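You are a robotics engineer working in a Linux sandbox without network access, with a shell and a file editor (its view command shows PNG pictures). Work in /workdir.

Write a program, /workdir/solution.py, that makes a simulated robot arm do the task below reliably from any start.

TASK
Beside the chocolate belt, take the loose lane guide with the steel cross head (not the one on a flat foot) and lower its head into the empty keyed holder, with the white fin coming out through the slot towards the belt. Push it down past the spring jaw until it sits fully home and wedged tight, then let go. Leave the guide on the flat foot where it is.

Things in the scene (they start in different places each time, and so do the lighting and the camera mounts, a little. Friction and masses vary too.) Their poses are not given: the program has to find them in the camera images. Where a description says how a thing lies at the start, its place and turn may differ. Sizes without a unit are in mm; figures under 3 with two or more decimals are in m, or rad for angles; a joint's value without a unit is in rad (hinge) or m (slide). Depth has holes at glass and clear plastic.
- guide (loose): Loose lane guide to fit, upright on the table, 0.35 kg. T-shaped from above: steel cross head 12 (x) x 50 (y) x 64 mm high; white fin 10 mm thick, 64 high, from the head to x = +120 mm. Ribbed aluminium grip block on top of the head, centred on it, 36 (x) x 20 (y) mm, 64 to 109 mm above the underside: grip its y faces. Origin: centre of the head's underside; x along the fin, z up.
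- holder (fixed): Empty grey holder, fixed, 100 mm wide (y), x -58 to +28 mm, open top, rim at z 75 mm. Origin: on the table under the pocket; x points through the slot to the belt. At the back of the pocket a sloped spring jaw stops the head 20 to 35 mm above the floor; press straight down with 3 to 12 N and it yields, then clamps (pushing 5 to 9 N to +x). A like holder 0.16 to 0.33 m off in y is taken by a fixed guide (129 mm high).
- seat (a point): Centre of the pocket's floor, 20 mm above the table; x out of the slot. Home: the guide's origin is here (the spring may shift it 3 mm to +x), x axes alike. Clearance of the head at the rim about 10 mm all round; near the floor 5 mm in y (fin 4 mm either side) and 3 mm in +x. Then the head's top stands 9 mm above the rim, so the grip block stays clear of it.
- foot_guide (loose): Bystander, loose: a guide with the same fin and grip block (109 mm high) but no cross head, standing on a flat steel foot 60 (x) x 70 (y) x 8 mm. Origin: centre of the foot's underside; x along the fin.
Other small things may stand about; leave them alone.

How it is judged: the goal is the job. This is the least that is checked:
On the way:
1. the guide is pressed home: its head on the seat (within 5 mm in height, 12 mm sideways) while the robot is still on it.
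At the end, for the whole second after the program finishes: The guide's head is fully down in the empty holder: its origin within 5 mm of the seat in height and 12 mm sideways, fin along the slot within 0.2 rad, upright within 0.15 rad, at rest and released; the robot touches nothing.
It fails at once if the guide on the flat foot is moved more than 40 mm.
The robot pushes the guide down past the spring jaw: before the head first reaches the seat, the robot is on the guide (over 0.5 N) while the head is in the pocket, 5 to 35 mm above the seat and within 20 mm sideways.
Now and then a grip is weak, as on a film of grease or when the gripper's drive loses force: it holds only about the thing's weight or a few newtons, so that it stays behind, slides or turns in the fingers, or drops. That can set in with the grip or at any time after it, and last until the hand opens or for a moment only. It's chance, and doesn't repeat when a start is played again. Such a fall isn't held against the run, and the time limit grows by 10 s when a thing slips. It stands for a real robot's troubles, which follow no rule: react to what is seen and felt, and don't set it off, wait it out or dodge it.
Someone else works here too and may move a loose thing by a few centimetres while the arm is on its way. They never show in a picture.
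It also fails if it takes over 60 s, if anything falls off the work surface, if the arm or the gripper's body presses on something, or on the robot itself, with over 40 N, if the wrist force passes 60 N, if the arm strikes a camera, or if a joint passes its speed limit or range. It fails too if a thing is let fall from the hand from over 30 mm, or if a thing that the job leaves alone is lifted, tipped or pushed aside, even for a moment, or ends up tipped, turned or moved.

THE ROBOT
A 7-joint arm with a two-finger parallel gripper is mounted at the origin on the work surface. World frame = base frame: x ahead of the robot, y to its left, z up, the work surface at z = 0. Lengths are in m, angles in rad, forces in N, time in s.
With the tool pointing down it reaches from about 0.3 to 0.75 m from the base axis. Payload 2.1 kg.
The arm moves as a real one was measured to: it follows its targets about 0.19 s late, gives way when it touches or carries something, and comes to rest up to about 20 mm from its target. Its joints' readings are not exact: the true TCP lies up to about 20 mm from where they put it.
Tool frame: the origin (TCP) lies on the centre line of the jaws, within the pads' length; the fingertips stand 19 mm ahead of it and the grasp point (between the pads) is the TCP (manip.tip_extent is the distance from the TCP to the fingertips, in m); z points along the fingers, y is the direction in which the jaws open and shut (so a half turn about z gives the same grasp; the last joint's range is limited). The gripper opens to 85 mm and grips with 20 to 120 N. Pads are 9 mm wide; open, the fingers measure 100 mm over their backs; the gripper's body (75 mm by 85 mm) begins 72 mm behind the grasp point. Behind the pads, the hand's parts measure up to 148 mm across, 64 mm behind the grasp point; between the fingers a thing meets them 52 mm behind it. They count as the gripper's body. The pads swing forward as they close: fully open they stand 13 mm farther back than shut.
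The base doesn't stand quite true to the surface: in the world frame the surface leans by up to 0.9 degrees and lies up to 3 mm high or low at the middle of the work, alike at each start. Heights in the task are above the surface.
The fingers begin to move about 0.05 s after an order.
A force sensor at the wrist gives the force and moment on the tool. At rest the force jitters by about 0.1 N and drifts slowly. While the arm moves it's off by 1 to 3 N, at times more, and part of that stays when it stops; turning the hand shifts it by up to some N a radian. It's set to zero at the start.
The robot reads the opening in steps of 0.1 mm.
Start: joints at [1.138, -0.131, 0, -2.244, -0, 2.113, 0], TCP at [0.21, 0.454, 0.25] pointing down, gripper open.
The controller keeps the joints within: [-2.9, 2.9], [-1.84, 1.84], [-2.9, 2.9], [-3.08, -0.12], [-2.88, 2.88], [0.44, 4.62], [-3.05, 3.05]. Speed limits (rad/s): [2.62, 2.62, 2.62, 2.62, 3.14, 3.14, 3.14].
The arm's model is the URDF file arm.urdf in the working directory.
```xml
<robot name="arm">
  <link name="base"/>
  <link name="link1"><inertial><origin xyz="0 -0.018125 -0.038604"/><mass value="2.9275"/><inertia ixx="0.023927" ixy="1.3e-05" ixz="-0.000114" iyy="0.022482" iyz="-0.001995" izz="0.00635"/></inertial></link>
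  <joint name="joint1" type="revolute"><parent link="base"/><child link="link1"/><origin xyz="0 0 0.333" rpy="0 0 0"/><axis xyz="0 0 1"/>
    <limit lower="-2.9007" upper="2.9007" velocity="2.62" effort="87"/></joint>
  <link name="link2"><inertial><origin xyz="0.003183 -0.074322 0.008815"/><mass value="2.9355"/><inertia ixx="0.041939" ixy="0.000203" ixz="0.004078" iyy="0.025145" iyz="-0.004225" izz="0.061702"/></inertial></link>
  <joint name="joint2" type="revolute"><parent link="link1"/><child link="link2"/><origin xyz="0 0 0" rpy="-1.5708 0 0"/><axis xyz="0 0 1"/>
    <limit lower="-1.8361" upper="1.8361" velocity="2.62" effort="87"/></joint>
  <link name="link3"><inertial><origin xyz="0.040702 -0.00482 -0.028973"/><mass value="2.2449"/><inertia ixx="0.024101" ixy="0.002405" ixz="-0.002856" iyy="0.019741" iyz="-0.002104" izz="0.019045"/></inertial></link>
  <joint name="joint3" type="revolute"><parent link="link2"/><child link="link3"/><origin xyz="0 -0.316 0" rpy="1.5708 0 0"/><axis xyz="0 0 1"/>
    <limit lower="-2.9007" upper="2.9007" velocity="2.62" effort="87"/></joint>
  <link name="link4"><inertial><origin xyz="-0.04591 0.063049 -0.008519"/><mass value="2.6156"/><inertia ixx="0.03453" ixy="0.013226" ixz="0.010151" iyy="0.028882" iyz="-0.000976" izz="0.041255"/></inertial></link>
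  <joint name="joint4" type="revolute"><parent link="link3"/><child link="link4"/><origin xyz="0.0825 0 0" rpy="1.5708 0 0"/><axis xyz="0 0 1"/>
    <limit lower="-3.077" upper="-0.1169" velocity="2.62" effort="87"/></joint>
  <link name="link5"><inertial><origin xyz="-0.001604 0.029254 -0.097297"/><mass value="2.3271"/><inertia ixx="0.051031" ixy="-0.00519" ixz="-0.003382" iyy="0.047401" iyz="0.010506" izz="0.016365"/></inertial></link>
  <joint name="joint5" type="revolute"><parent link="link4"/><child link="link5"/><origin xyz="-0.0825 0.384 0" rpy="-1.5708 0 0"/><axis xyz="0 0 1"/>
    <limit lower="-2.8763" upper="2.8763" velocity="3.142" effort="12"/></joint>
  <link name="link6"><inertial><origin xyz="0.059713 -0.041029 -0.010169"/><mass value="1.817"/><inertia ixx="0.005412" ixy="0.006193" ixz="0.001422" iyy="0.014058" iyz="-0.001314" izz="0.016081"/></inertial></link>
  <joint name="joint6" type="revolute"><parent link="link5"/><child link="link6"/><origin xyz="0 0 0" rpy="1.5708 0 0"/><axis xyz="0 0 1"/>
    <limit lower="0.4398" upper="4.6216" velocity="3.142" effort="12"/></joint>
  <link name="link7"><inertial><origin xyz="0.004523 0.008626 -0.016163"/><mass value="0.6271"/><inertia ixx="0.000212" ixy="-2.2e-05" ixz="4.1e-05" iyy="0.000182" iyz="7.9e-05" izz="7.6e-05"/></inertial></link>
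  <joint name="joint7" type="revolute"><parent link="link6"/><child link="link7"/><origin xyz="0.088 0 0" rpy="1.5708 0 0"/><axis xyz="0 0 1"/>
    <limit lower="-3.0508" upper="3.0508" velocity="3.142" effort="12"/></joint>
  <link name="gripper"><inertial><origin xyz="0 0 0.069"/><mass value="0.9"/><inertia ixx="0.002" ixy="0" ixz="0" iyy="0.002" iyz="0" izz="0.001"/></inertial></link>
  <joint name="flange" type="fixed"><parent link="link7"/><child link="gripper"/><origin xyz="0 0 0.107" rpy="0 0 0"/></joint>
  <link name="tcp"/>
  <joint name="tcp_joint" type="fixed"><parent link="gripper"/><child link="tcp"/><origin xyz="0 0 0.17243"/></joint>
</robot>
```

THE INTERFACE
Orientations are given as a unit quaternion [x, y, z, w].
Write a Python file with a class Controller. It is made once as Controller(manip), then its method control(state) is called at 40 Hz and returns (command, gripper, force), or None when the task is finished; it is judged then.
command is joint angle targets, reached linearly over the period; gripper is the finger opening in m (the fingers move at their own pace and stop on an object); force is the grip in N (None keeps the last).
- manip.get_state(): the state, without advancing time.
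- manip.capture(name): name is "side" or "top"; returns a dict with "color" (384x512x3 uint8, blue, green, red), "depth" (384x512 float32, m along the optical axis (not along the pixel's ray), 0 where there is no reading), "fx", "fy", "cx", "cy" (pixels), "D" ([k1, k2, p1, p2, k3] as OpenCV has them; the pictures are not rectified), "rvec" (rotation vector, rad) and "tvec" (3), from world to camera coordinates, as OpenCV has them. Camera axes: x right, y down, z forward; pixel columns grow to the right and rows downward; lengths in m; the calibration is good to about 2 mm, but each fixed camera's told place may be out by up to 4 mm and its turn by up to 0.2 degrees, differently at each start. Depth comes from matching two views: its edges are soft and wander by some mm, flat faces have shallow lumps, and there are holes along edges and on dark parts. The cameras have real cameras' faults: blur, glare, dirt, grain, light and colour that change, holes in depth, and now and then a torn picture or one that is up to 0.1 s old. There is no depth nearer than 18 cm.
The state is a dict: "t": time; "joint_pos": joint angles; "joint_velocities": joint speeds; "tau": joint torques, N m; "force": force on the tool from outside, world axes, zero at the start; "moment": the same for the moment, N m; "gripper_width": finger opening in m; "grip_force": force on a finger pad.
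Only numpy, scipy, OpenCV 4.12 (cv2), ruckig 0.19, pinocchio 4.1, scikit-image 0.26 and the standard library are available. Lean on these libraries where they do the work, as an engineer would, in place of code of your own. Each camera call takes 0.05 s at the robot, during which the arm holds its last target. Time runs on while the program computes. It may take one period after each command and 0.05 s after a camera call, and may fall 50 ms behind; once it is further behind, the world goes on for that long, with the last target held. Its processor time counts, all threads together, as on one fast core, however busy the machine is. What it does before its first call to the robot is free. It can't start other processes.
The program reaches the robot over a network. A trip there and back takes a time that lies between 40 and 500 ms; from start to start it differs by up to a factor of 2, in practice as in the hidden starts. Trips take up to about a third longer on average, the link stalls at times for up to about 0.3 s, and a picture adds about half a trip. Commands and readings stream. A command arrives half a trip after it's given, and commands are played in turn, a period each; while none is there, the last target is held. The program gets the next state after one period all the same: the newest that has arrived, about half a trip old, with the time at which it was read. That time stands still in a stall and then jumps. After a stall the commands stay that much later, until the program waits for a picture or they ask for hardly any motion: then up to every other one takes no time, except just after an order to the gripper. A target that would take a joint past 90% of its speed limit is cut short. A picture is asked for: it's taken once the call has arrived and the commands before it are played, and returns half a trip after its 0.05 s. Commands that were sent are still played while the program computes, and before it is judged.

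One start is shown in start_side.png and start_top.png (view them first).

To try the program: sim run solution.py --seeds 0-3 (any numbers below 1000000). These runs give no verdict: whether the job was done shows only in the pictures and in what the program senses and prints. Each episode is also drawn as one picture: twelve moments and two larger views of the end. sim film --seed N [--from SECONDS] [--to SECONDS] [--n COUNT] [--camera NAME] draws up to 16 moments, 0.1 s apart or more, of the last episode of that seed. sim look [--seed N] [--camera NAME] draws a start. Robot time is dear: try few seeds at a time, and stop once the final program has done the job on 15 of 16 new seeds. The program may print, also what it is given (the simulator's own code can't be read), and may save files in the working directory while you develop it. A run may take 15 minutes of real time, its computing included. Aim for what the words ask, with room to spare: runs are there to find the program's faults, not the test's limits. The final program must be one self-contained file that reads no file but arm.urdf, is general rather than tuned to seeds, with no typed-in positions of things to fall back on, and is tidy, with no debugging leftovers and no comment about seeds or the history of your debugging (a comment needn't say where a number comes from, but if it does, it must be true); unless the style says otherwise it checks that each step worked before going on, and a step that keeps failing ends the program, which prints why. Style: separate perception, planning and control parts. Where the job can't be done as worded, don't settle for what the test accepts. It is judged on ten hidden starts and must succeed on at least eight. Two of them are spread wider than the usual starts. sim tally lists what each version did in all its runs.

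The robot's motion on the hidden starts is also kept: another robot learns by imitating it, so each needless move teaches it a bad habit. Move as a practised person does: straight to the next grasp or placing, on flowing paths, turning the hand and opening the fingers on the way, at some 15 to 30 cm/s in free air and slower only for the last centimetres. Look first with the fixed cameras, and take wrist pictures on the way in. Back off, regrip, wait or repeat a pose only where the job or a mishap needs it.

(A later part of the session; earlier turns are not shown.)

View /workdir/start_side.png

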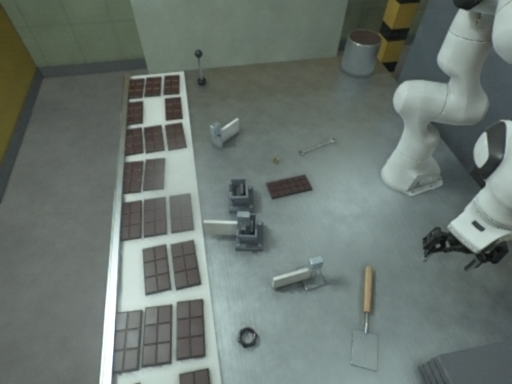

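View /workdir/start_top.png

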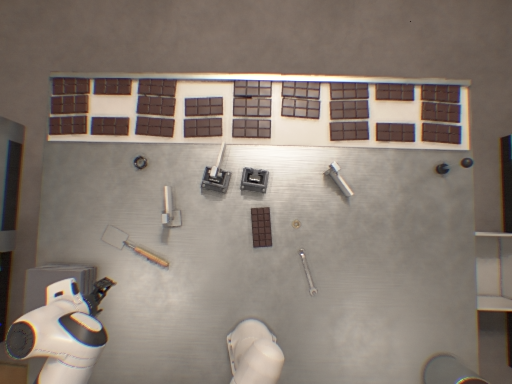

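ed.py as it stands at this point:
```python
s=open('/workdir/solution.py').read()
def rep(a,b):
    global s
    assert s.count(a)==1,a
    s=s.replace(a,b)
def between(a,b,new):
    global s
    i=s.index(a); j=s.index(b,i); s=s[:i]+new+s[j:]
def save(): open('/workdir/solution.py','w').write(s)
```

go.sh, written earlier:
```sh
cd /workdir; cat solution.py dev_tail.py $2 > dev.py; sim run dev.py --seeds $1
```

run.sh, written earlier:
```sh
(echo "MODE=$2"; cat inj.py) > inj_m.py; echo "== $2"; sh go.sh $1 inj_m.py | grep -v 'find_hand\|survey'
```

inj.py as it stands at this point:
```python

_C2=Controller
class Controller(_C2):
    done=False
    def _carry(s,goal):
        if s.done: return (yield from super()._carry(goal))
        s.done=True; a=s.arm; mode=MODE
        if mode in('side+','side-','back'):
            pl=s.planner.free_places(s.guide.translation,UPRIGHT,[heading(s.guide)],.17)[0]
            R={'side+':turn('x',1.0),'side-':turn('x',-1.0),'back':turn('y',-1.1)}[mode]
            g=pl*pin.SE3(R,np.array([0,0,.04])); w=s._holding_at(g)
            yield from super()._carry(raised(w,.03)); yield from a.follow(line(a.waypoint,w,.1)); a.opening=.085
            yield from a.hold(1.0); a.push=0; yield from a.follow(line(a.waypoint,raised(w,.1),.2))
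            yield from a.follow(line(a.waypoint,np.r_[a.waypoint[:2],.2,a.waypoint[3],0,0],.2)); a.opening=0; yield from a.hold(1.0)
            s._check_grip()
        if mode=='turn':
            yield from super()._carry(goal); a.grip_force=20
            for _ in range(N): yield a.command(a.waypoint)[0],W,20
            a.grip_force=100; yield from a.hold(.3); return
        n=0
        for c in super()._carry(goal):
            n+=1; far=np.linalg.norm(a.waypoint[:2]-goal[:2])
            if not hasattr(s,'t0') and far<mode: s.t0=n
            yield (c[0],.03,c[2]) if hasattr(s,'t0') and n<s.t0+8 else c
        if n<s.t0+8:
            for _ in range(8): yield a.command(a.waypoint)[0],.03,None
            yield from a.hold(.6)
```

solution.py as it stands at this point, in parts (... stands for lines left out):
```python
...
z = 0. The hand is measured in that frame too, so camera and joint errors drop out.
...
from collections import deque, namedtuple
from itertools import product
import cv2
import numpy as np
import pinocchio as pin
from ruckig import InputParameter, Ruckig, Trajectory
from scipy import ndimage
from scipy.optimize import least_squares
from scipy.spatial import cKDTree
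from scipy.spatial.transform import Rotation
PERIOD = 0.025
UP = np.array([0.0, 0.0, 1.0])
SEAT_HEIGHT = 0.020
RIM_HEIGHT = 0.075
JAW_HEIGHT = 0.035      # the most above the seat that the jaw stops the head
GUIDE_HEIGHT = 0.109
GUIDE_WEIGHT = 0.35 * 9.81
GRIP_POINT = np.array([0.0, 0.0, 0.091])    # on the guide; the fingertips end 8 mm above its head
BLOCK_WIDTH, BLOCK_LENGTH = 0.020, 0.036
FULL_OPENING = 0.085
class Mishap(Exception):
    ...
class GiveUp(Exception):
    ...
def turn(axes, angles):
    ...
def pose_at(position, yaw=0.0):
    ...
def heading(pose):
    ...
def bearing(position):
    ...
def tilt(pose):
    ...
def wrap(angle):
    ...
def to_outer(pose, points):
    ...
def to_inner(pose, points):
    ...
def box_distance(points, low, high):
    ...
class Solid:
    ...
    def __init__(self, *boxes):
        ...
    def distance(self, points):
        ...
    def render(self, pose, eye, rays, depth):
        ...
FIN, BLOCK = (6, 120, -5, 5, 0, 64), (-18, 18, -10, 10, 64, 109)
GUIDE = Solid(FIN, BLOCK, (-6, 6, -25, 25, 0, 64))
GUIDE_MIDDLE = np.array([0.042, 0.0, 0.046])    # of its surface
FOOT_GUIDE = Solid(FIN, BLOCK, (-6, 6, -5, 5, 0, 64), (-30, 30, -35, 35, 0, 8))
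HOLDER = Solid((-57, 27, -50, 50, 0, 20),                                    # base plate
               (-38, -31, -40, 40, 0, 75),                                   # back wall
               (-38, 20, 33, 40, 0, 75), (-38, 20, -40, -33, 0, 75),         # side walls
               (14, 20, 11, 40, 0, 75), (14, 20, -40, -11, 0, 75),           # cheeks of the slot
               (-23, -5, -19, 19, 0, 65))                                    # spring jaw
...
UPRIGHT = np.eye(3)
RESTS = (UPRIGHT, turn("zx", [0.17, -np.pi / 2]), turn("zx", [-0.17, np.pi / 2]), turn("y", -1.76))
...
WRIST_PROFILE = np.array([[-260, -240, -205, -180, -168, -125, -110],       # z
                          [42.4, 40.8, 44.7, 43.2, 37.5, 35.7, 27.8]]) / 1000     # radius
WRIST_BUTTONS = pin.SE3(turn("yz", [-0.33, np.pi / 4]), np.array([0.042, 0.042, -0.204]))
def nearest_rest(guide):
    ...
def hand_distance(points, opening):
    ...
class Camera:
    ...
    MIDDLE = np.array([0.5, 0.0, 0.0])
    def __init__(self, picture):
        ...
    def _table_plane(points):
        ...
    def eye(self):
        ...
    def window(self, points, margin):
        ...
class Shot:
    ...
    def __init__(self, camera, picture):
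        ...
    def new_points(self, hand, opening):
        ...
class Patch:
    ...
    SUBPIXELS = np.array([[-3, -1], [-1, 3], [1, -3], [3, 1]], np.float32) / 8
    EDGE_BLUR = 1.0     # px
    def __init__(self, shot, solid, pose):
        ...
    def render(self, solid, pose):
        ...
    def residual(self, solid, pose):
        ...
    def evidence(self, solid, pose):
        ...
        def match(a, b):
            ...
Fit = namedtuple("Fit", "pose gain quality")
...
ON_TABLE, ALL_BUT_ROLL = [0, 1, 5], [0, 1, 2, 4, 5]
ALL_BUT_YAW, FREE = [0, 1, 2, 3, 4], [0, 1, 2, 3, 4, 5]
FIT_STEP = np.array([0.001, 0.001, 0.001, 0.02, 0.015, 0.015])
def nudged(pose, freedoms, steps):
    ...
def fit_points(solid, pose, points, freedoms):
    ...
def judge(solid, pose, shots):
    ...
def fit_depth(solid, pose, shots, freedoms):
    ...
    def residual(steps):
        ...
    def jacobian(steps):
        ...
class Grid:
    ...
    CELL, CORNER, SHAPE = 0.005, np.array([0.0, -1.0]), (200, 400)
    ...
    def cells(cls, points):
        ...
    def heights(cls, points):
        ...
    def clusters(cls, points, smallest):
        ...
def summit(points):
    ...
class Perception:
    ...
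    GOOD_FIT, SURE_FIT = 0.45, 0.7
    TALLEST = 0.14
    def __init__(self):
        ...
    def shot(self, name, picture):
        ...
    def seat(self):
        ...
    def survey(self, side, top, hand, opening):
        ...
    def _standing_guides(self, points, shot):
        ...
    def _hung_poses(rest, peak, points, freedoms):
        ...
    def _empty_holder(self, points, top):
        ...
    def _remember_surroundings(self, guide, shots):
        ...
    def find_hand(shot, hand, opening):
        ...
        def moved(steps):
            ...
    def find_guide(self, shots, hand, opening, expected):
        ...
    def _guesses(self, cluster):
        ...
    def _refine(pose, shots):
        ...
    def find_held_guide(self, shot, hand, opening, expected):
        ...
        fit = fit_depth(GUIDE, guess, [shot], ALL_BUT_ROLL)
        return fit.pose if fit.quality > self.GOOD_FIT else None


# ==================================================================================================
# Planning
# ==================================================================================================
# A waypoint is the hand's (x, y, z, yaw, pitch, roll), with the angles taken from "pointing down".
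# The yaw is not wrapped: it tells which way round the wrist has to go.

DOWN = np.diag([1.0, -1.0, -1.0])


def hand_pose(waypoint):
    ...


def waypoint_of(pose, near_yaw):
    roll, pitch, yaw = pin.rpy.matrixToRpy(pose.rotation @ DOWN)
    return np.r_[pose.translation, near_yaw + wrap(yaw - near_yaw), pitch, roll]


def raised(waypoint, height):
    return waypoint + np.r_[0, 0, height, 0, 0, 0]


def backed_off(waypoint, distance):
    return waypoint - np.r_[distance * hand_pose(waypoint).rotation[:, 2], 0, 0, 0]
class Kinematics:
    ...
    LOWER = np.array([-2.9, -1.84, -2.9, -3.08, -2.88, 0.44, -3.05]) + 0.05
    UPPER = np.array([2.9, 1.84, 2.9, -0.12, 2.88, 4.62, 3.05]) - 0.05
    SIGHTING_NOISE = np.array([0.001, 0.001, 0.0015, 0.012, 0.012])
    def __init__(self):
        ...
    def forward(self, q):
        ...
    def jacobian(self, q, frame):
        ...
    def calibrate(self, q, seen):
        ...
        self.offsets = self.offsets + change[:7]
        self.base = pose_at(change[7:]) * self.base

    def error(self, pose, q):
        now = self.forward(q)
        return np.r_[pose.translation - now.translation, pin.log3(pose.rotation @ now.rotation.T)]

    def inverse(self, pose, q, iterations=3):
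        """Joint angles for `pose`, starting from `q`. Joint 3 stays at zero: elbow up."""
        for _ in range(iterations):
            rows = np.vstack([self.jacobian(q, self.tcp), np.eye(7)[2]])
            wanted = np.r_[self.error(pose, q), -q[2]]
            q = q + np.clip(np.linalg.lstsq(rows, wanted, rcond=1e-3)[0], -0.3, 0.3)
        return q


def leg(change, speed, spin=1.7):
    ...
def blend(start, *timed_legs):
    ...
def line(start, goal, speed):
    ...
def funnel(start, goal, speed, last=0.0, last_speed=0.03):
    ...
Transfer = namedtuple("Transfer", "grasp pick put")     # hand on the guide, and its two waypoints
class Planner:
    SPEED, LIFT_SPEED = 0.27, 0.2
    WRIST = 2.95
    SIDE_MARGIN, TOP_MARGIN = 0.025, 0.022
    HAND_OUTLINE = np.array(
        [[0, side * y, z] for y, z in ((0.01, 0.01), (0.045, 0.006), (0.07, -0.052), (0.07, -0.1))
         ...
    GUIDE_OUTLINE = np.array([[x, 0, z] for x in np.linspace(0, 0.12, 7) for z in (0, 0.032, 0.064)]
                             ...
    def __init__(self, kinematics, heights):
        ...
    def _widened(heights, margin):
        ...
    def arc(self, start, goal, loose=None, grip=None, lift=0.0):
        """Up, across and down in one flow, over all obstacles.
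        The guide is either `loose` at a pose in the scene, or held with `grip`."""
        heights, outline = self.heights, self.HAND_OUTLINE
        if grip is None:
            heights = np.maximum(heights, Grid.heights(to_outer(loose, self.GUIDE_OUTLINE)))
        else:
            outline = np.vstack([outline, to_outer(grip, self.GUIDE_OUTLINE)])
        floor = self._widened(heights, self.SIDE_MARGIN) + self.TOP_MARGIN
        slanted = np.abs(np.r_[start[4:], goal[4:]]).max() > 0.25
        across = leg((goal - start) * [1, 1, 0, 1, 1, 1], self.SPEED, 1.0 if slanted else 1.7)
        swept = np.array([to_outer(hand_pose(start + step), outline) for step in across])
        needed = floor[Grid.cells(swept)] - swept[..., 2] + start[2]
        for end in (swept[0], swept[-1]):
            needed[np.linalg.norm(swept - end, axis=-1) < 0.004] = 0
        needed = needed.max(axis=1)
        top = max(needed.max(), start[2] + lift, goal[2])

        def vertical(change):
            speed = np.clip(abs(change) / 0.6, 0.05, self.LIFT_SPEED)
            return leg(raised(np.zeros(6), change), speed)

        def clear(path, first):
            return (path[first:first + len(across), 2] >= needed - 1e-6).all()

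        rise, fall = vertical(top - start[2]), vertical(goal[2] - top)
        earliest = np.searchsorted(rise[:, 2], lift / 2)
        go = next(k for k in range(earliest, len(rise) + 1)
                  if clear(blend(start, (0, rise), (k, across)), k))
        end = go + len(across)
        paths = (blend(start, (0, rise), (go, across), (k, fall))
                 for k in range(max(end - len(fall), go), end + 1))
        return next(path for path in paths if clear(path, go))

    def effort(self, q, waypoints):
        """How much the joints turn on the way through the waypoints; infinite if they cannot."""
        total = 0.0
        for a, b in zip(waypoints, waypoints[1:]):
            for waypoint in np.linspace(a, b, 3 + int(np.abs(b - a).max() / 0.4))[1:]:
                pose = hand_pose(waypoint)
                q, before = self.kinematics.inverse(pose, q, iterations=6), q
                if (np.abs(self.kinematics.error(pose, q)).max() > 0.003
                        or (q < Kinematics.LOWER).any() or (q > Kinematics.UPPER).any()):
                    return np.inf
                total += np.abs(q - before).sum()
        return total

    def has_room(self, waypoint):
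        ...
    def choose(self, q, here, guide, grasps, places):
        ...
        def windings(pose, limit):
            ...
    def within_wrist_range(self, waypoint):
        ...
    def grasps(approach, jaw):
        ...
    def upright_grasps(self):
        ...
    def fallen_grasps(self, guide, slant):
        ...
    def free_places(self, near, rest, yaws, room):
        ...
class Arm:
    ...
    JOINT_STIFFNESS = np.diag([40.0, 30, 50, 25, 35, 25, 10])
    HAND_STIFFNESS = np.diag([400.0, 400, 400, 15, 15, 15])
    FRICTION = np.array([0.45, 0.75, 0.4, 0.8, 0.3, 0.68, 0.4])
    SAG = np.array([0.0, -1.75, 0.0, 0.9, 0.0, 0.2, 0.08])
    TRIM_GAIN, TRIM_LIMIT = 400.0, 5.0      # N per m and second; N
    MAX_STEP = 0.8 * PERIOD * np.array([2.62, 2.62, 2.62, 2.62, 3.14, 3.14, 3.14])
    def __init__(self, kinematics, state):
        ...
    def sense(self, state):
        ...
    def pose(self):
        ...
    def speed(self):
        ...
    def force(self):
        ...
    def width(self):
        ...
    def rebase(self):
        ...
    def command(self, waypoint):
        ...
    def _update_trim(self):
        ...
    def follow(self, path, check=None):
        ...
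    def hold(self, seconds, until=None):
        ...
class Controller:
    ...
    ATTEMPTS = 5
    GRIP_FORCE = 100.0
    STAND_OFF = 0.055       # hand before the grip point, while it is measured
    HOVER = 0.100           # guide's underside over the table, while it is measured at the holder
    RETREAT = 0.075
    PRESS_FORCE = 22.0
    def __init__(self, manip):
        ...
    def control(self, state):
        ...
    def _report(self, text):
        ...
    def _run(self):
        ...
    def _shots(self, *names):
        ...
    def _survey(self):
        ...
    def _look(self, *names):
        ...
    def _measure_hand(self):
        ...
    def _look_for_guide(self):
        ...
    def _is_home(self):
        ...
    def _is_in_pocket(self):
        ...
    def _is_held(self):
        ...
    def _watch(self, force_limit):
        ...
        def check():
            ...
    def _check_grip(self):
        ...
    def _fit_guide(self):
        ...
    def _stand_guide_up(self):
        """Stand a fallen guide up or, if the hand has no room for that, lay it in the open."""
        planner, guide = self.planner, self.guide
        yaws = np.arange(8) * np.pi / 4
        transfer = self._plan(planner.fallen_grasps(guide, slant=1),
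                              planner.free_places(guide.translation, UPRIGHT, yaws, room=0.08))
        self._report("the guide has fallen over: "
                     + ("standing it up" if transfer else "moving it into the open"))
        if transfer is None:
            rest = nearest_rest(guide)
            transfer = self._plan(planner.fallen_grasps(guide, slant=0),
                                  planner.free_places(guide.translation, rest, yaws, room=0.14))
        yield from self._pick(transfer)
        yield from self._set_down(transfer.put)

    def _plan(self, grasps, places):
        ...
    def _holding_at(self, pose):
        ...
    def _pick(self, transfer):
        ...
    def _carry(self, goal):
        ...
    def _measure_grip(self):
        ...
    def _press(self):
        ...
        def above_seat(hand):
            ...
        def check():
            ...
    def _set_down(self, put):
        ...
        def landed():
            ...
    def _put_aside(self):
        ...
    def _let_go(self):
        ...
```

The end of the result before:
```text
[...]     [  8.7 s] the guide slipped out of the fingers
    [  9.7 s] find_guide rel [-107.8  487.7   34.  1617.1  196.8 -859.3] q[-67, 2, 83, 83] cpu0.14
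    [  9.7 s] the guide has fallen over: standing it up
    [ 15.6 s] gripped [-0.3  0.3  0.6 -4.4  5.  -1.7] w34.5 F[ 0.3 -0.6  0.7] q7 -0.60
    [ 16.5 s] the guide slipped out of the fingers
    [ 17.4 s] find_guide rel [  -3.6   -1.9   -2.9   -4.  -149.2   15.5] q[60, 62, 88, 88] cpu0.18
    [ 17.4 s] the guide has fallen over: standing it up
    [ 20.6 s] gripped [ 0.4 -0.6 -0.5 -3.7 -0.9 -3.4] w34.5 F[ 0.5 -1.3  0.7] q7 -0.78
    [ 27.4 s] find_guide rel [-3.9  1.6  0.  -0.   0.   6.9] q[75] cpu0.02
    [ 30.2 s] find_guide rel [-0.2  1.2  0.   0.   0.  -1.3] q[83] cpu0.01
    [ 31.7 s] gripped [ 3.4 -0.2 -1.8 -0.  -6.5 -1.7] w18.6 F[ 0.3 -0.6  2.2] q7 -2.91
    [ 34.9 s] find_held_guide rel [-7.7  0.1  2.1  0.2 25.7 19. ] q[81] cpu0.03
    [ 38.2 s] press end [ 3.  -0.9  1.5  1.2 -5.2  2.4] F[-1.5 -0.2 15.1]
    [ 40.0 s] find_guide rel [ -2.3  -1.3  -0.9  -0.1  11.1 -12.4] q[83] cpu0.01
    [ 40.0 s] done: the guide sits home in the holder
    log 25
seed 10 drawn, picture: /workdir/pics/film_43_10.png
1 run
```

```bash
cd /workdir; export OMP_NUM_THREADS=1; python3 - <<'E'
import pickle,numpy as np
from solution import *
np.set_printoptions(precision=2,suppress=True,linewidth=200)
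K=Kinematics()
sv=lambda q:np.linalg.svd(np.delete(K.jacobian(q,K.tcp),2,1))[1][-1]
for n in (22,23,25,18,21,17,12):
    log,_,_=pickle.load(open(f'logs/{n}.pkl','rb'))
    T=np.array([l[5] for l in log]); v=np.abs([l[0]['joint_velocities'] for l in log])/[2.62,2.62,2.62,2.62,3.14,3.14,3.14]; s=[sv(q) for q in T]
    print(n,'minsv',round(min(s),3),T[np.argmin(s)],'v',v.max(0),log[v.max(1).argmax()][0]['t'])
    if n==22:
        for l,x in list(zip(log,s))[::8]:
            if 10<l[0]['t']<16: print('  ',round(l[0]['t'],1),l[5],round(x,3),l[1][3:])
E
```

```text
22 minsv 0.001 [-0.36 -0.33  0.01 -2.91 -1.27  3.3   1.12] v [0.4  0.37 0.03 0.45 0.84 0.46 0.89] 14.8583
   10.1 [-0.25 -0.27  0.   -2.74 -2.27  3.26  2.13] 0.014 [-0.11 -0.58  0.01]
   10.3 [-0.18 -0.27  0.   -2.73 -2.6   3.23  2.54] 0.024 [-0.11 -0.59  0.01]
   10.5 [-0.1  -0.32 -0.   -2.82 -2.82  3.12  2.83] 0.053 [-0.12 -0.64  0.01]
   10.7 [-0.04 -0.22 -0.   -2.87 -2.83  2.94  2.99] 0.091 [-0.13 -0.67  0.01]
   10.9 [-0.03 -0.17 -0.   -2.87 -2.83  2.89  3.  ] 0.102 [-0.13 -0.67  0.01]
   11.1 [-0.03 -0.16 -0.   -2.87 -2.83  2.89  3.  ] 0.103 [-0.13 -0.67  0.01]
   11.4 [-0.03 -0.16 -0.   -2.87 -2.83  2.89  3.  ] 0.103 [-0.11 -0.66  0.  ]
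   11.6 [-0.03 -0.15 -0.   -2.87 -2.83  2.87  3.  ] 0.107 [-0.12 -0.67  0.01]
   11.8 [-0.02 -0.07 -0.   -2.82 -2.83  2.83  3.  ] 0.118 [-0.13 -0.67  0.01]
   12.0 [-0.02  0.03 -0.   -2.77 -2.83  2.78  3.  ] 0.132 [-0.13 -0.67  0.01]
   12.2 [-0.02  0.1  -0.   -2.74 -2.83  2.76  3.  ] 0.141 [-0.13 -0.67  0.01]
   12.4 [-0.02  0.11 -0.   -2.73 -2.83  2.76  3.  ] 0.142 [-0.13 -0.67  0.01]
   12.6 [-0.02  0.11 -0.   -2.74 -2.83  2.76  3.  ] 0.142 [-0.13 -0.67  0.01]
   12.8 [-0.02  0.11 -0.   -2.74 -2.83  2.76  3.  ] 0.142 [-0.13 -0.67  0.01]
   13.0 [-0.02  0.11 -0.   -2.74 -2.83  2.76  3.  ] 0.142 [-0.13 -0.67  0.01]
   13.2 [-0.02  0.05 -0.   -2.74 -2.83  2.8   3.  ] 0.131 [-0.13 -0.67  0.01]
   13.4 [-0.04 -0.06  0.   -2.77 -2.83  2.89  3.  ] 0.109 [-0.13 -0.67  0.01]
   13.5 [-0.09 -0.16  0.   -2.7  -2.83  3.1   2.9 ] 0.059 [-0.12 -0.63  0.01]
   13.8 [-0.19 -0.17  0.   -2.64 -2.71  3.26  2.65] 0.016 [-0.11 -0.55  0.01]
   14.0 [-0.27 -0.19  0.   -2.67 -2.46  3.28  2.32] 0.008 [-0.11 -0.53  0.01]
   14.2 [-0.34 -0.21  0.   -2.73 -2.14  3.29  1.94] 0.005 [-0.11 -0.52  0.01]
   14.4 [-0.34 -0.31 -0.   -2.98 -1.66  3.27  1.44] 0.004 [-0.11 -0.5   0.01]
   14.6 [-0.14 -0.37 -0.   -3.03 -1.16  3.19  0.94] 0.015 [-0.11 -0.47  0.01]
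   14.8 [-0.1  -0.4  -0.   -3.   -0.66  3.06  0.43] 0.048 [-0.1  -0.43  0.01]
   15.0 [-0.13 -0.42  0.   -2.9  -0.15  2.84 -0.07] 0.13 [-0.09 -0.33  0.01]
   15.2 [-0.19 -0.31  0.   -2.7   0.01  2.55 -0.12] 0.209 [-0.08 -0.14  0.01]
   15.4 [-0.22 -0.16  0.   -2.49 -0.04  2.29 -0.15] 0.222 [-0.06  0.06  0.  ]
   15.6 [-0.25  0.01  0.   -2.27 -0.08  2.04 -0.16] 0.21 [-0.04  0.26  0.  ]
   15.8 [-0.26  0.2   0.   -2.03 -0.13  1.79 -0.18] 0.191 [-0.02  0.46  0.  ]
23 minsv 0.179 [-0.24  0.43 -0.   -1.9  -0.04  2.2  -1.63] v [0.24 0.24 0.01 0.21 0.37 0.19 0.52] 9.2833
25 minsv 0.098 [ 0.17  0.58  0.   -1.8  -1.71  2.93 -0.95] v [0.28 0.3  0.01 0.23 0.53 0.3  0.51] 12.8833
18 minsv 0.084 [ 0.18 -0.09  0.   -2.69 -1.77  2.89 -1.03] v [0.3  0.32 0.02 0.49 0.82 0.46 0.83] 15.7417
21 minsv 0.152 [ 1.    0.44  0.   -1.64 -0.28  1.88  2.31] v [0.28 0.26 0.02 0.34 0.78 0.28 0.81] 23.85
17 minsv 0.172 [ 0.05  0.28  0.   -1.83 -0.04  2.14  0.09] v [0.22 0.17 0.01 0.18 0.02 0.15 0.55] 5.8333
12 minsv 0.194 [-0.56  0.23  0.01 -2.07 -0.03  2.31  0.11] v [0.3  0.32 0.01 0.19 0.01 0.15 0.43] 7.5333
```

```bash
cd /workdir; export OMP_NUM_THREADS=1 OPENBLAS_NUM_THREADS=1; python3 - <<'E'
from ed import *
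rep('''    def inverse(self, pose, q''','''    def is_safe(self, q):
        """Whether `q` is within the joints' ranges and well away from singular postures."""
        agility = np.linalg.svd(np.delete(self.jacobian(q, self.tcp), 2, axis=1))[1][-1]
        return agility > 0.07 and (q > self.LOWER).all() and (q < self.UPPER).all()

    def inverse(self, pose, q''')
rep('''                if (np.abs(self.kinematics.error(pose, q)).max() > 0.003
                        or (q < Kinematics.LOWER).any() or (q > Kinematics.UPPER).any()):
''','''                if (np.abs(self.kinematics.error(pose, q)).max() > 0.003
                        or not self.kinematics.is_safe(q)):
''')
rep("np.linspace(a, b, 3 + int(np.abs(b - a).max() / 0.4))[1:]","np.linspace(a, b, 6 + int(np.abs(b - a).max() / 0.4))[1:]")
rep("q, iterations=6), q","q, iterations=4), q")
rep('''            transfer = self._plan(planner.fallen_grasps(guide, slant=0),
                                  planner.free_places(guide.translation, rest, yaws, room=0.14))
''','''            places = [place for place in planner.free_places(guide.translation, rest, yaws, room=0.14)
                      if planner.choose(self.arm.q, self.arm.waypoint, place,
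                                        planner.fallen_grasps(place, slant=1), [place])]
            transfer = self._plan(planner.fallen_grasps(guide, slant=0), places)
''')
save()
from solution import *
K=Kinematics(); q=np.array([0,-.13,0,-2.24,0,2.11,0])
for r in (.3,.35,.5,.7,.75,.78,.8):
    print(r,[ (lambda q:(round(float(np.linalg.svd(np.delete(K.jacobian(q,K.tcp),2,1))[1][-1]),2),bool(K.is_safe(q))))(K.inverse(hand_pose(np.r_[r,0,z,0,0,0]),q,30)) for z in (.09,.25)])
E
cat > inj2.py <<'E'

_C2=Controller
class Controller(_C2):
    n=0
    def _measure_grip(s):
        s.n+=1
        yield from super()._measure_grip()
        if s.n==1: s.grip=s.grip*pose_at([0,.017,0])
        if s.n==2: raise Mishap('injected shift')
E
sh go.sh 3 inj2.py | grep -v find_hand; sh run.sh 13 0.15;  sh run.sh 8 "'back'"
sed -i 's/range(N): yield a.command(a.waypoint)\[0\],W,20/range(3): yield a.command(a.waypoint)[0],.023,20/' inj.py; sh run.sh 0 "'turn'"
```

```text
0.3 [(0.14, True), (0.19, True)]
0.35 [(0.18, True), (0.21, True)]
0.5 [(0.22, True), (0.21, True)]
0.7 [(0.14, True), (0.12, True)]
0.75 [(0.11, True), (0.08, True)]
0.78 [(0.07, True), (0.0, False)]
0.8 [(0.04, False), (0.0, False)]
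seed 3: ran (33.37 s, 0.65 s of it while the program computed)
  peaks (forces smoothed over 0.04 s; joint_speed as a share of its limit): {'wrist_N': 18.12, 'joint_speed': 0.44}; upsets: ['guide was moved 25 mm at 2.2 s']
  printed:
    [  0.3 s] survey [  543.6   392.6     0.      0.      0.  -2898.2] holder [ 607.4 -155.8    0.     0.    -0.    42.2] q[-23, -19, 77, -9, -15, 86, 85, 80, 80, 82, 75, 85] cpu0.21
    [  3.9 s] find_guide rel [  7.3 -22.9   0.    0.    0.  -12.3] q[68, 84, 72, 82, -22, -26, 83, 83] cpu0.31
    [  6.0 s] gripped [ 2.  -1.5 -2.4 -2.8 -4.8 -0.9] w19.3 F[-1.3 -0.7  3.2] q7 -2.70
    [  7.0 s] the guide slipped out of the fingers
    [  7.9 s] find_guide rel [ -0.3  -0.5   0.    0.    0.  -13.1] q[82] cpu0.01
    [  9.4 s] find_guide rel [-0.4 -0.1  0.   0.  -0.   1.4] q[82] cpu0.01
    [ 10.9 s] gripped [-2.5 -0.8 -0.8 -2.2  4.9 -4.3] w17.9 F[-0.7 -0.2  0.8] q7 -2.69
    [ 14.5 s] find_held_guide rel [-5.7  2.8  3.1 -0.1 32.6 -8.3] q[85] cpu0.04
    [ 16.3 s] press end [  4.9  -1.3  56.7  -6.  -13.9  -1.1] F[-2.6  0.3 10.1]
    [ 16.3 s] the guide caught on the rim: lifting it to look again
    [ 17.7 s] find_held_guide rel [  0.7 -18.9  -1.4  -0.3  -8.5   8.8] q[83] cpu0.04
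    [ 17.7 s] the guide has shifted in the fingers
    [ 22.8 s] find_guide rel [  1.3   5.1  -0.    0.    0.  -49.8] q[86] cpu0.02
    [ 23.8 s] find_guide rel [-1.2  0.8  0.   0.   0.  -9.4] q[86] cpu0.01
    [ 25.3 s] gripped [ 1.3 -0.5 -0.8  1.6 -4.7 -1.5] w17.9 F[ 0.4 -1.3  2.2] q7 -0.10
    [ 27.2 s] find_held_guide rel [  1.   -0.    1.7  -0.3  31.8 -20.2] q[82] cpu0.03
    [ 30.2 s] press end [ 2.6  1.   0.5 -3.5 -2.7 -2.1] F[-2.9  0.8 14. ]
    [ 32.0 s] find_guide rel [  1.4   0.6  -0.5  -0.1   6.7 -22.4] q[85] cpu0.01
    [ 32.0 s] done: the guide sits home in the holder
    log 26
seed 3 drawn, picture: /workdir/pics/film_44_3.png
1 run
== 0.15
seed 13: ran (23.74 s, 0.68 s of it while the program computed)
  peaks (forces smoothed over 0.04 s; joint_speed as a share of its limit): {'wrist_N': 6.17, 'joint_speed': 0.58}; upsets: ['guide was moved 32 mm at 1.7 s']
  printed:
    [  2.7 s] find_guide rel [-32.9   5.2   0.    0.   -0.   12.3] q[79, 83, 83, 83, 83, 83] cpu0.15
    [  4.8 s] gripped [ 0.6  1.5 -0.1  2.3 -4.6 -2.7] w17.7 F[-0.  -0.2  0.7] q7 -0.72
    [  6.8 s] the guide slipped out of the fingers
    [  7.8 s] find_guide rel [ -254.6  -124.     23.1  1555.1     2.4 -2701.7] q[-96, -96, 84, 84, 84, 84] cpu0.16
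    [  7.8 s] the guide has fallen over: standing it up
    [ 14.2 s] gripped [  0.7  -4.    1.9 -15.8   3.6  -0.3] w35.3 F[-0.   0.5  0.3] q7 0.09
    [ 22.4 s] find_guide rel [  5.7   0.7   0.    0.    0.  -36.7] q[78] cpu0.02
    [ 22.4 s] giving up: the hand cannot get at the grip block where the guide is
    log 27
seed 13 drawn, picture: /workdir/pics/film_45_13.png
1 run
== 'back'
seed 8: ran (31.9 s, 0.74 s of it while the program computed)
  peaks (forces smoothed over 0.04 s; joint_speed as a share of its limit): {'wrist_N': 13.72, 'joint_speed': 0.61}; upsets: ['guide was moved 16 mm at 2.1 s']
  printed:
    [  2.8 s] find_guide rel [15.7  8.2  0.   0.  -0.   1.7] q[83, 83, 82, 82, 82, 82] cpu0.19
    [  5.0 s] gripped [-0.5  1.6 -1.5  4.1 -0.1 -1.2] w17.9 F[-0.8  1.1  2.2] q7 0.01
    [ 14.8 s] the guide slipped out of the fingers
    [ 15.8 s] find_guide rel [   35.8    59.7     7.4    18.  -1407.2   -46.4] q[-96, -97, 27, 27, 84, 84] cpu0.19
    [ 15.8 s] the guide has fallen over: standing it up
    [ 22.2 s] gripped [  0.5  -4.3  -1.5 -38.4   4.8  -6.7] w18.0 F[ 0.6 -1.1  7.5] q7 -0.22
    [ 30.4 s] find_guide rel [ -1.9  10.1   0.    0.    0.  -57.5] q[92, 92, 92, 92, 92, 92] cpu0.15
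    [ 30.4 s] giving up: the hand cannot get at the grip block where the guide is
    log 28
seed 8 drawn, picture: /workdir/pics/film_46_8.png
1 run
== 'turn'
seed 0: ran (15.87 s, 0.43 s of it while the program computed)
  peaks (forces smoothed over 0.04 s; joint_speed as a share of its limit): {'wrist_N': 21.07, 'joint_speed': 0.32}
  printed:
    [  3.0 s] find_guide rel [-0.7 -1.   0.   0.  -0.   8.5] q[88] cpu0.01
    [  4.6 s] gripped [-0.4  0.7 -1.7  4.2  5.2 -5.2] w17.9 F[ 2.4 -1.9 -0.5] q7 1.06
    [  7.3 s] the guide slipped out of the fingers
    [  8.0 s] find_guide rel [  54.1 -266.4   22.3   -0.     0.6  193.6] q[-97, -97, 87, 85, 85, 85] cpu0.18
    [  9.6 s] find_guide rel [-0.2 -2.8 -2.6  0.   2.5 34.6] q[87] cpu0.02
    [ 11.1 s] gripped [-0.8  1.9 -1.5  4.3  1.2 -5. ] w17.9 F[ 1.1 -1.7  2. ] q7 0.48
    [ 12.7 s] press end [  0.4  -0.8  -2.4   3.3   5.2 -12.7] F[ 0.6 -1.7 20.8]
    [ 14.5 s] find_guide rel [ -2.2  -0.7   1.1  -0.6  31.1 -36.6] q[88] cpu0.02
    [ 14.5 s] done: the guide sits home in the holder
    log 29
seed 0 drawn, picture: /workdir/pics/film_47_0.png
1 run
```

```bash
cd /workdir; export OMP_NUM_THREADS=1; cat > t6.py <<'E'
import pickle,numpy as np
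from solution import *
np.set_printoptions(precision=2,suppress=True,linewidth=200)
for n in (27,28):
    log,pics,calls=pickle.load(open(f'logs/{n}.pkl','rb')); K=Kinematics()
    P=Perception(); P.survey(*[P.shot(*p) for p in pics[:2]],pose_at([0,.5,.3]),.085); pl=Planner(K,P.heights)
    g=calls[-1][3]; here=log[-1][1]; q=K.inverse(hand_pose(here),log[-1][5],10); print(n,g.translation,heading(g),'here',here,q,P.holder.translation,heading(P.holder))
    e=pl.effort
    def ef(q,w):
        r=e(q,w); print('  ',w[1],w[2],r)
        for x in np.linspace(w[0],w[1],10): q=K.inverse(hand_pose(x),q,5); print('      ',q,K.is_safe(q))
        return r
    pl.effort=ef
    print(pl.choose(q,here,g,pl.upright_grasps(),[P.holder*pose_at([0,0,.1])]), pl.has_room(waypoint_of(g*pl.upright_grasps()[0],0)))
E
python3 t6.py
```

```text
27 [ 0.45 -0.03  0.  ] 0.7486705323632825 here [ 0.42  0.    0.12 -0.79 -0.78  0.  ] [ 0.24 -0.22 -0.   -2.84 -1.51  2.5   2.36] [ 0.57 -0.07  0.  ] -0.06683693667760511
   [ 0.45 -0.03  0.09  0.75  0.    0.  ] [ 0.57 -0.07  0.19 -0.07  0.    0.  ] inf
       [ 0.24 -0.22  0.   -2.84 -1.51  2.5   2.36] True
       [ 0.07 -0.24 -0.   -2.85 -1.66  2.72  2.23] True
       [-0.08 -0.21 -0.   -2.82 -1.76  2.93  2.07] False
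       [-0.2  -0.16  0.   -2.79 -1.7   3.1   1.76] False
       [-0.19 -0.16  0.   -2.91 -0.78  3.2   0.7 ] False
       [ 0.   -0.16  0.   -2.89  0.25  3.07 -0.31] False
       [-0.02 -0.13  0.   -2.8   0.29  2.91 -0.54] True
       [-0.05 -0.09 -0.   -2.71  0.21  2.77 -0.66] True
       [-0.06 -0.04  0.   -2.63  0.11  2.66 -0.74] True
       [-0.06  0.01  0.   -2.56 -0.    2.57 -0.81] True
None True
28 [0.48 0.32 0.  ] -1.628262927635906 here [ 0.47  0.28  0.13  1.57 -0.7   0.  ] [ 0.32  0.15  0.   -2.36  1.14  2.4  -2.17] [0.48 0.11 0.  ] 0.09419890213274848
   [ 0.48  0.32  0.09 -1.63  0.    0.  ] [0.48 0.11 0.19 0.09 0.   0.  ] inf
       [ 0.32  0.15  0.   -2.36  1.14  2.4  -2.17] True
       [ 0.48  0.09  0.   -2.46  1.33  2.72 -1.95] True
       [ 0.64  0.11  0.   -2.47  1.36  3.02 -1.55] False
       [ 0.6   0.1  -0.   -2.69  0.66  3.25 -0.65] False
       [ 0.3  -0.2   0.   -2.99  0.36  3.55 -0.35] False
       [ 0.6   0.1   0.   -2.69  0.66  3.25 -0.65] False
       [ 0.3  -0.2  -0.   -2.99  0.36  3.55 -0.35] False
       [ 0.6   0.1   0.   -2.69  0.66  3.25 -0.65] False
       [ 0.3  -0.2  -0.   -2.99  0.36  3.55 -0.35] False
       [ 0.6   0.1  -0.   -2.69  0.66  3.25 -0.65] False
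None True
```

```bash
cd /workdir; export OMP_NUM_THREADS=1; python3 - <<'E'
from ed import *
between("# A waypoint is the hand's","def raised",'''# A waypoint is the hand's (x, y, z, yaw, lean about x, lean about y): the hand points down, turns by
# the yaw and is then leant over. The yaw is not wrapped: it tells which way round the wrist goes.

DOWN = np.diag([1.0, -1.0, -1.0])


def hand_pose(waypoint):
    rotation = pin.exp3(np.r_[waypoint[4:], 0.0]) @ pin.exp3(waypoint[3] * UP) @ DOWN
    return pin.SE3(rotation, np.array(waypoint[:3]))


def waypoint_of(pose, near_yaw):
    lean = pin.log3(pin.Quaternion.FromTwoVectors(UP, -pose.rotation[:, 2]).matrix())
    yaw = bearing(pin.exp3(-lean) @ pose.rotation[:, 0])
    return np.r_[pose.translation, near_yaw + wrap(yaw - near_yaw), lean[:2]]


''')
rep("self.SPEED, 1.0 if slanted else 1.7)","self.SPEED, 1.3 if slanted else 1.7)")
save()
from solution import *
w=np.array([.4,.1,.2,2.5,.3,-.5]); print(waypoint_of(hand_pose(w),2),waypoint_of(hand_pose(w*[1,1,1,1,0,0]),-2))
E
sh run.sh 13,4,11 0.15;  sh run.sh 8 "'back'"
```

```text
[ 0.4  0.1  0.2  2.5  0.3 -0.5] [ 0.4         0.1         0.2        -3.78318531  0.          0.        ]
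== 0.15
seed 13: ran (33.31 s, 0.78 s of it while the program computed)
  peaks (forces smoothed over 0.04 s; joint_speed as a share of its limit): {'wrist_N': 20.12, 'joint_speed': 0.52}; upsets: ['guide was moved 32 mm at 1.7 s']
  printed:
    [  2.7 s] find_guide rel [-33.5   4.6   0.    0.   -0.   21. ] q[79, 79, 79, 79, 79, 79] cpu0.14
    [  4.8 s] gripped [ 0.3  1.6 -0.1  2.4 -4.1 -2.6] w17.9 F[ 0.1 -0.   1. ] q7 -0.73
    [  6.8 s] the guide slipped out of the fingers
    [  7.8 s] find_guide rel [ -162.    -79.     24.5 -1547.5   110.9  1126.6] q[-95, -95, 54, 55, 86, 86] cpu0.23
    [  7.8 s] the guide has fallen over: standing it up
    [ 12.7 s] gripped [-0.3  1.4  0.7  7.5 -6.2  0.3] w33.2 F[ 0.4 -0.7  0.7] q7 0.16
    [ 20.1 s] find_guide rel [ 2.6  6.7  0.  -0.   0.   5.7] q[89] cpu0.01
    [ 23.5 s] find_guide rel [-0.7  0.2  0.   0.  -0.   5.3] q[87] cpu0.01
    [ 25.0 s] gripped [ 2.1  2.9 -0.6  9.3 -3.7 -2.4] w19.3 F[-0.   1.5  5.7] q7 1.02
    [ 27.2 s] find_held_guide rel [  0.6  -1.6   1.1  -0.2 -15.   26.1] q[80] cpu0.03
    [ 30.1 s] press end [ 2.6 -0.1 -0.9  2.5 -3.6 -2.9] F[-2.8  0.3 14.5]
    [ 31.9 s] find_guide rel [  2.7   0.9  -1.8   0.  -35.2  -0.7] q[83] cpu0.02
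    [ 31.9 s] done: the guide sits home in the holder
    log 31
seed 4: ran (23.47 s, 0.59 s of it while the program computed)
  peaks (forces smoothed over 0.04 s; joint_speed as a share of its limit): {'wrist_N': 6.04, 'joint_speed': 0.48}
  printed:
    [  4.6 s] find_guide rel [ 1.1 -2.6 -0.   0.  -0.  33.7] q[80] cpu0.01
    [  6.3 s] gripped [-0.1  1.2 -1.9  3.3 -0.5 -3.7] w19.3 F[-0.9  1.5  3.2] q7 -0.62
    [  9.2 s] the guide slipped out of the fingers
    [ 10.0 s] find_guide rel [   85.9   464.8     4.1    -4.4 -1355.4  -240.6] q[0, 0, 32, 32, 89, 89] cpu0.16
    [ 10.0 s] the guide has fallen over: standing it up
    [ 15.4 s] gripped [-1.7  1.1  0.1 -0.3  7.8 -1.3] w19.3 F[ 1.1 -0.2  1.1] q7 -0.51
    [ 22.1 s] find_guide rel [-1.8 -0.7 -0.   0.  -0.  19.6] q[80] cpu0.01
    [ 22.1 s] giving up: the hand cannot get at the grip block where the guide is
    log 30
seed 11: ran (46.09 s, 1.0 s of it while the program computed)
  peaks (forces smoothed over 0.04 s; joint_speed as a share of its limit): {'wrist_N': 19.74, 'joint_speed': 0.46}
  printed:
    [  4.5 s] find_guide rel [ -1.5   3.2  -0.    0.    0.  -44.3] q[78] cpu0.01
    [  6.2 s] gripped [-0.6  0.  -1.  -1.8  2.9 -0.6] w18.6 F[-0.2  1.2  2.9] q7 0.12
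    [  8.8 s] the guide slipped out of the fingers
    [  9.7 s] find_guide rel [ 197.9 -194.7   31.6 1571.1  154.3 2156.5] q[-86, 0, 65, 63, 86, 86] cpu0.19
    [  9.7 s] the guide has fallen over: moving it into the open
    [ 13.9 s] gripped [ 1.3  3.1 -3.2  3.9  1.4  2. ] w34.3 F[-1.2 -0.2  3. ] q7 -0.40
    [ 19.7 s] find_guide rel [ -1.7  -3.    3.  -30.1  24.8  38.5] q[48, 50, 47, 48, 64, 64, 72, 74] cpu0.34
    [ 19.7 s] the guide has fallen over: standing it up
    [ 25.0 s] gripped [ 0.5 -3.3  0.4 -9.5 -7.1  2.7] w34.5 F[-0.1  1.2  0.5] q7 -0.22
    [ 31.8 s] find_guide rel [  6.4  -1.1   0.    0.    0.  -24.1] q[80] cpu0.01
    [ 35.1 s] find_guide rel [ -0.9   2.2   0.    0.    0.  -30.5] q[74] cpu0.01
    [ 36.7 s] gripped [ 2.6 -0.2 -0.5 -4.3 -5.5  2.4] w18.6 F[-1.5  0.3  5. ] q7 -0.53
    [ 39.9 s] find_held_guide rel [ 2.  -1.7  0.5 -0.1 -8.1 24.1] q[80] cpu0.03
    [ 42.9 s] press end [ 1.3 -0.4 -0.5 -3.5 -3.6  5.5] F[-5.  -0.1 16. ]
    [ 44.7 s] find_guide rel [ 0.5 -0.1  0.5 -0.  -2.1 47.5] q[87] cpu0.02
    [ 44.7 s] done: the guide sits home in the holder
    log 32
seed 4 drawn, picture: /workdir/pics/film_50_4.png
seed 11 drawn, picture: /workdir/pics/film_50_11.png
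seed 13 drawn, picture: /workdir/pics/film_50_13.png
3 run
== 'back'
seed 8: ran (54.85 s, 1.0 s of it while the program computed)
  peaks (forces smoothed over 0.04 s; joint_speed as a share of its limit): {'wrist_N': 26.04, 'joint_speed': 0.61}; upsets: ['guide was moved 16 mm at 2.1 s']
  printed:
    [  2.9 s] find_guide rel [ 15.4   9.2   0.    0.    0.  -14.8] q[83, 89, 89, 89, 89, 89] cpu0.16
    [  5.0 s] gripped [ 0.4  0.6 -0.8  3.  -2.2 -1.4] w17.9 F[-0.7  0.8  1.7] q7 0.03
    [ 14.9 s] the guide slipped out of the fingers
    [ 15.8 s] find_guide rel [   39.1    85.      6.7   -41.1 -1400.6   211.4] q[-95, -94, 81, 80, 81, 80] cpu0.20
    [ 15.8 s] the guide has fallen over: moving it into the open
    [ 19.1 s] gripped [  6.2   1.6  -5.3  -1.7 -15.8  -3.1] w18.5 F[-3.9  0.9  8.9] q7 0.02
    [ 25.0 s] find_guide rel [-30.5  -3.6  17.4  -2.1 391.6  15.3] q[89, 89, 89, 89] cpu0.16
    [ 25.0 s] the guide has fallen over: standing it up
    [ 28.6 s] gripped [-0.2  6.1 -0.6  5.9  6.4 -9.8] w18.6 F[-1.2  3.1  0.8] q7 2.38
    [ 35.5 s] find_guide rel [-1.9 -7.4 -0.  -0.  -0.  46.9] q[78] cpu0.02
    [ 37.5 s] find_guide rel [ 0.3  0.7  0.   0.  -0.  25.6] q[80] cpu0.01
    [ 40.6 s] the fingers closed to 41 mm, not on the grip block
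    [ 42.3 s] find_guide rel [-0.6  0.2  0.   0.   0.  -6.5] q[87] cpu0.01
    [ 43.6 s] find_guide rel [  0.1  -0.1   0.    0.    0.  -13.8] q[83] cpu0.00
    [ 45.1 s] gripped [-2.3 -3.6  1.  -7.4  5.9 -0.3] w18.5 F[ 2.2 -0.7  7.8] q7 -2.62
    [ 48.3 s] find_held_guide rel [-9.2  0.3  2.7 -0.  63.7 -0.5] q[84] cpu0.04
    [ 51.5 s] press end [  5.1   1.5   8.    4.9 -11.6   4.7] F[-3.3  1.1 21.2]
    [ 53.4 s] find_guide rel [ 0.4  0.8  1.8  0.  21.8  2.4] q[89] cpu0.01
    [ 53.4 s] done: the guide sits home in the holder
    log 33
seed 8 drawn, picture: /workdir/pics/film_51_8.png
1 run
```

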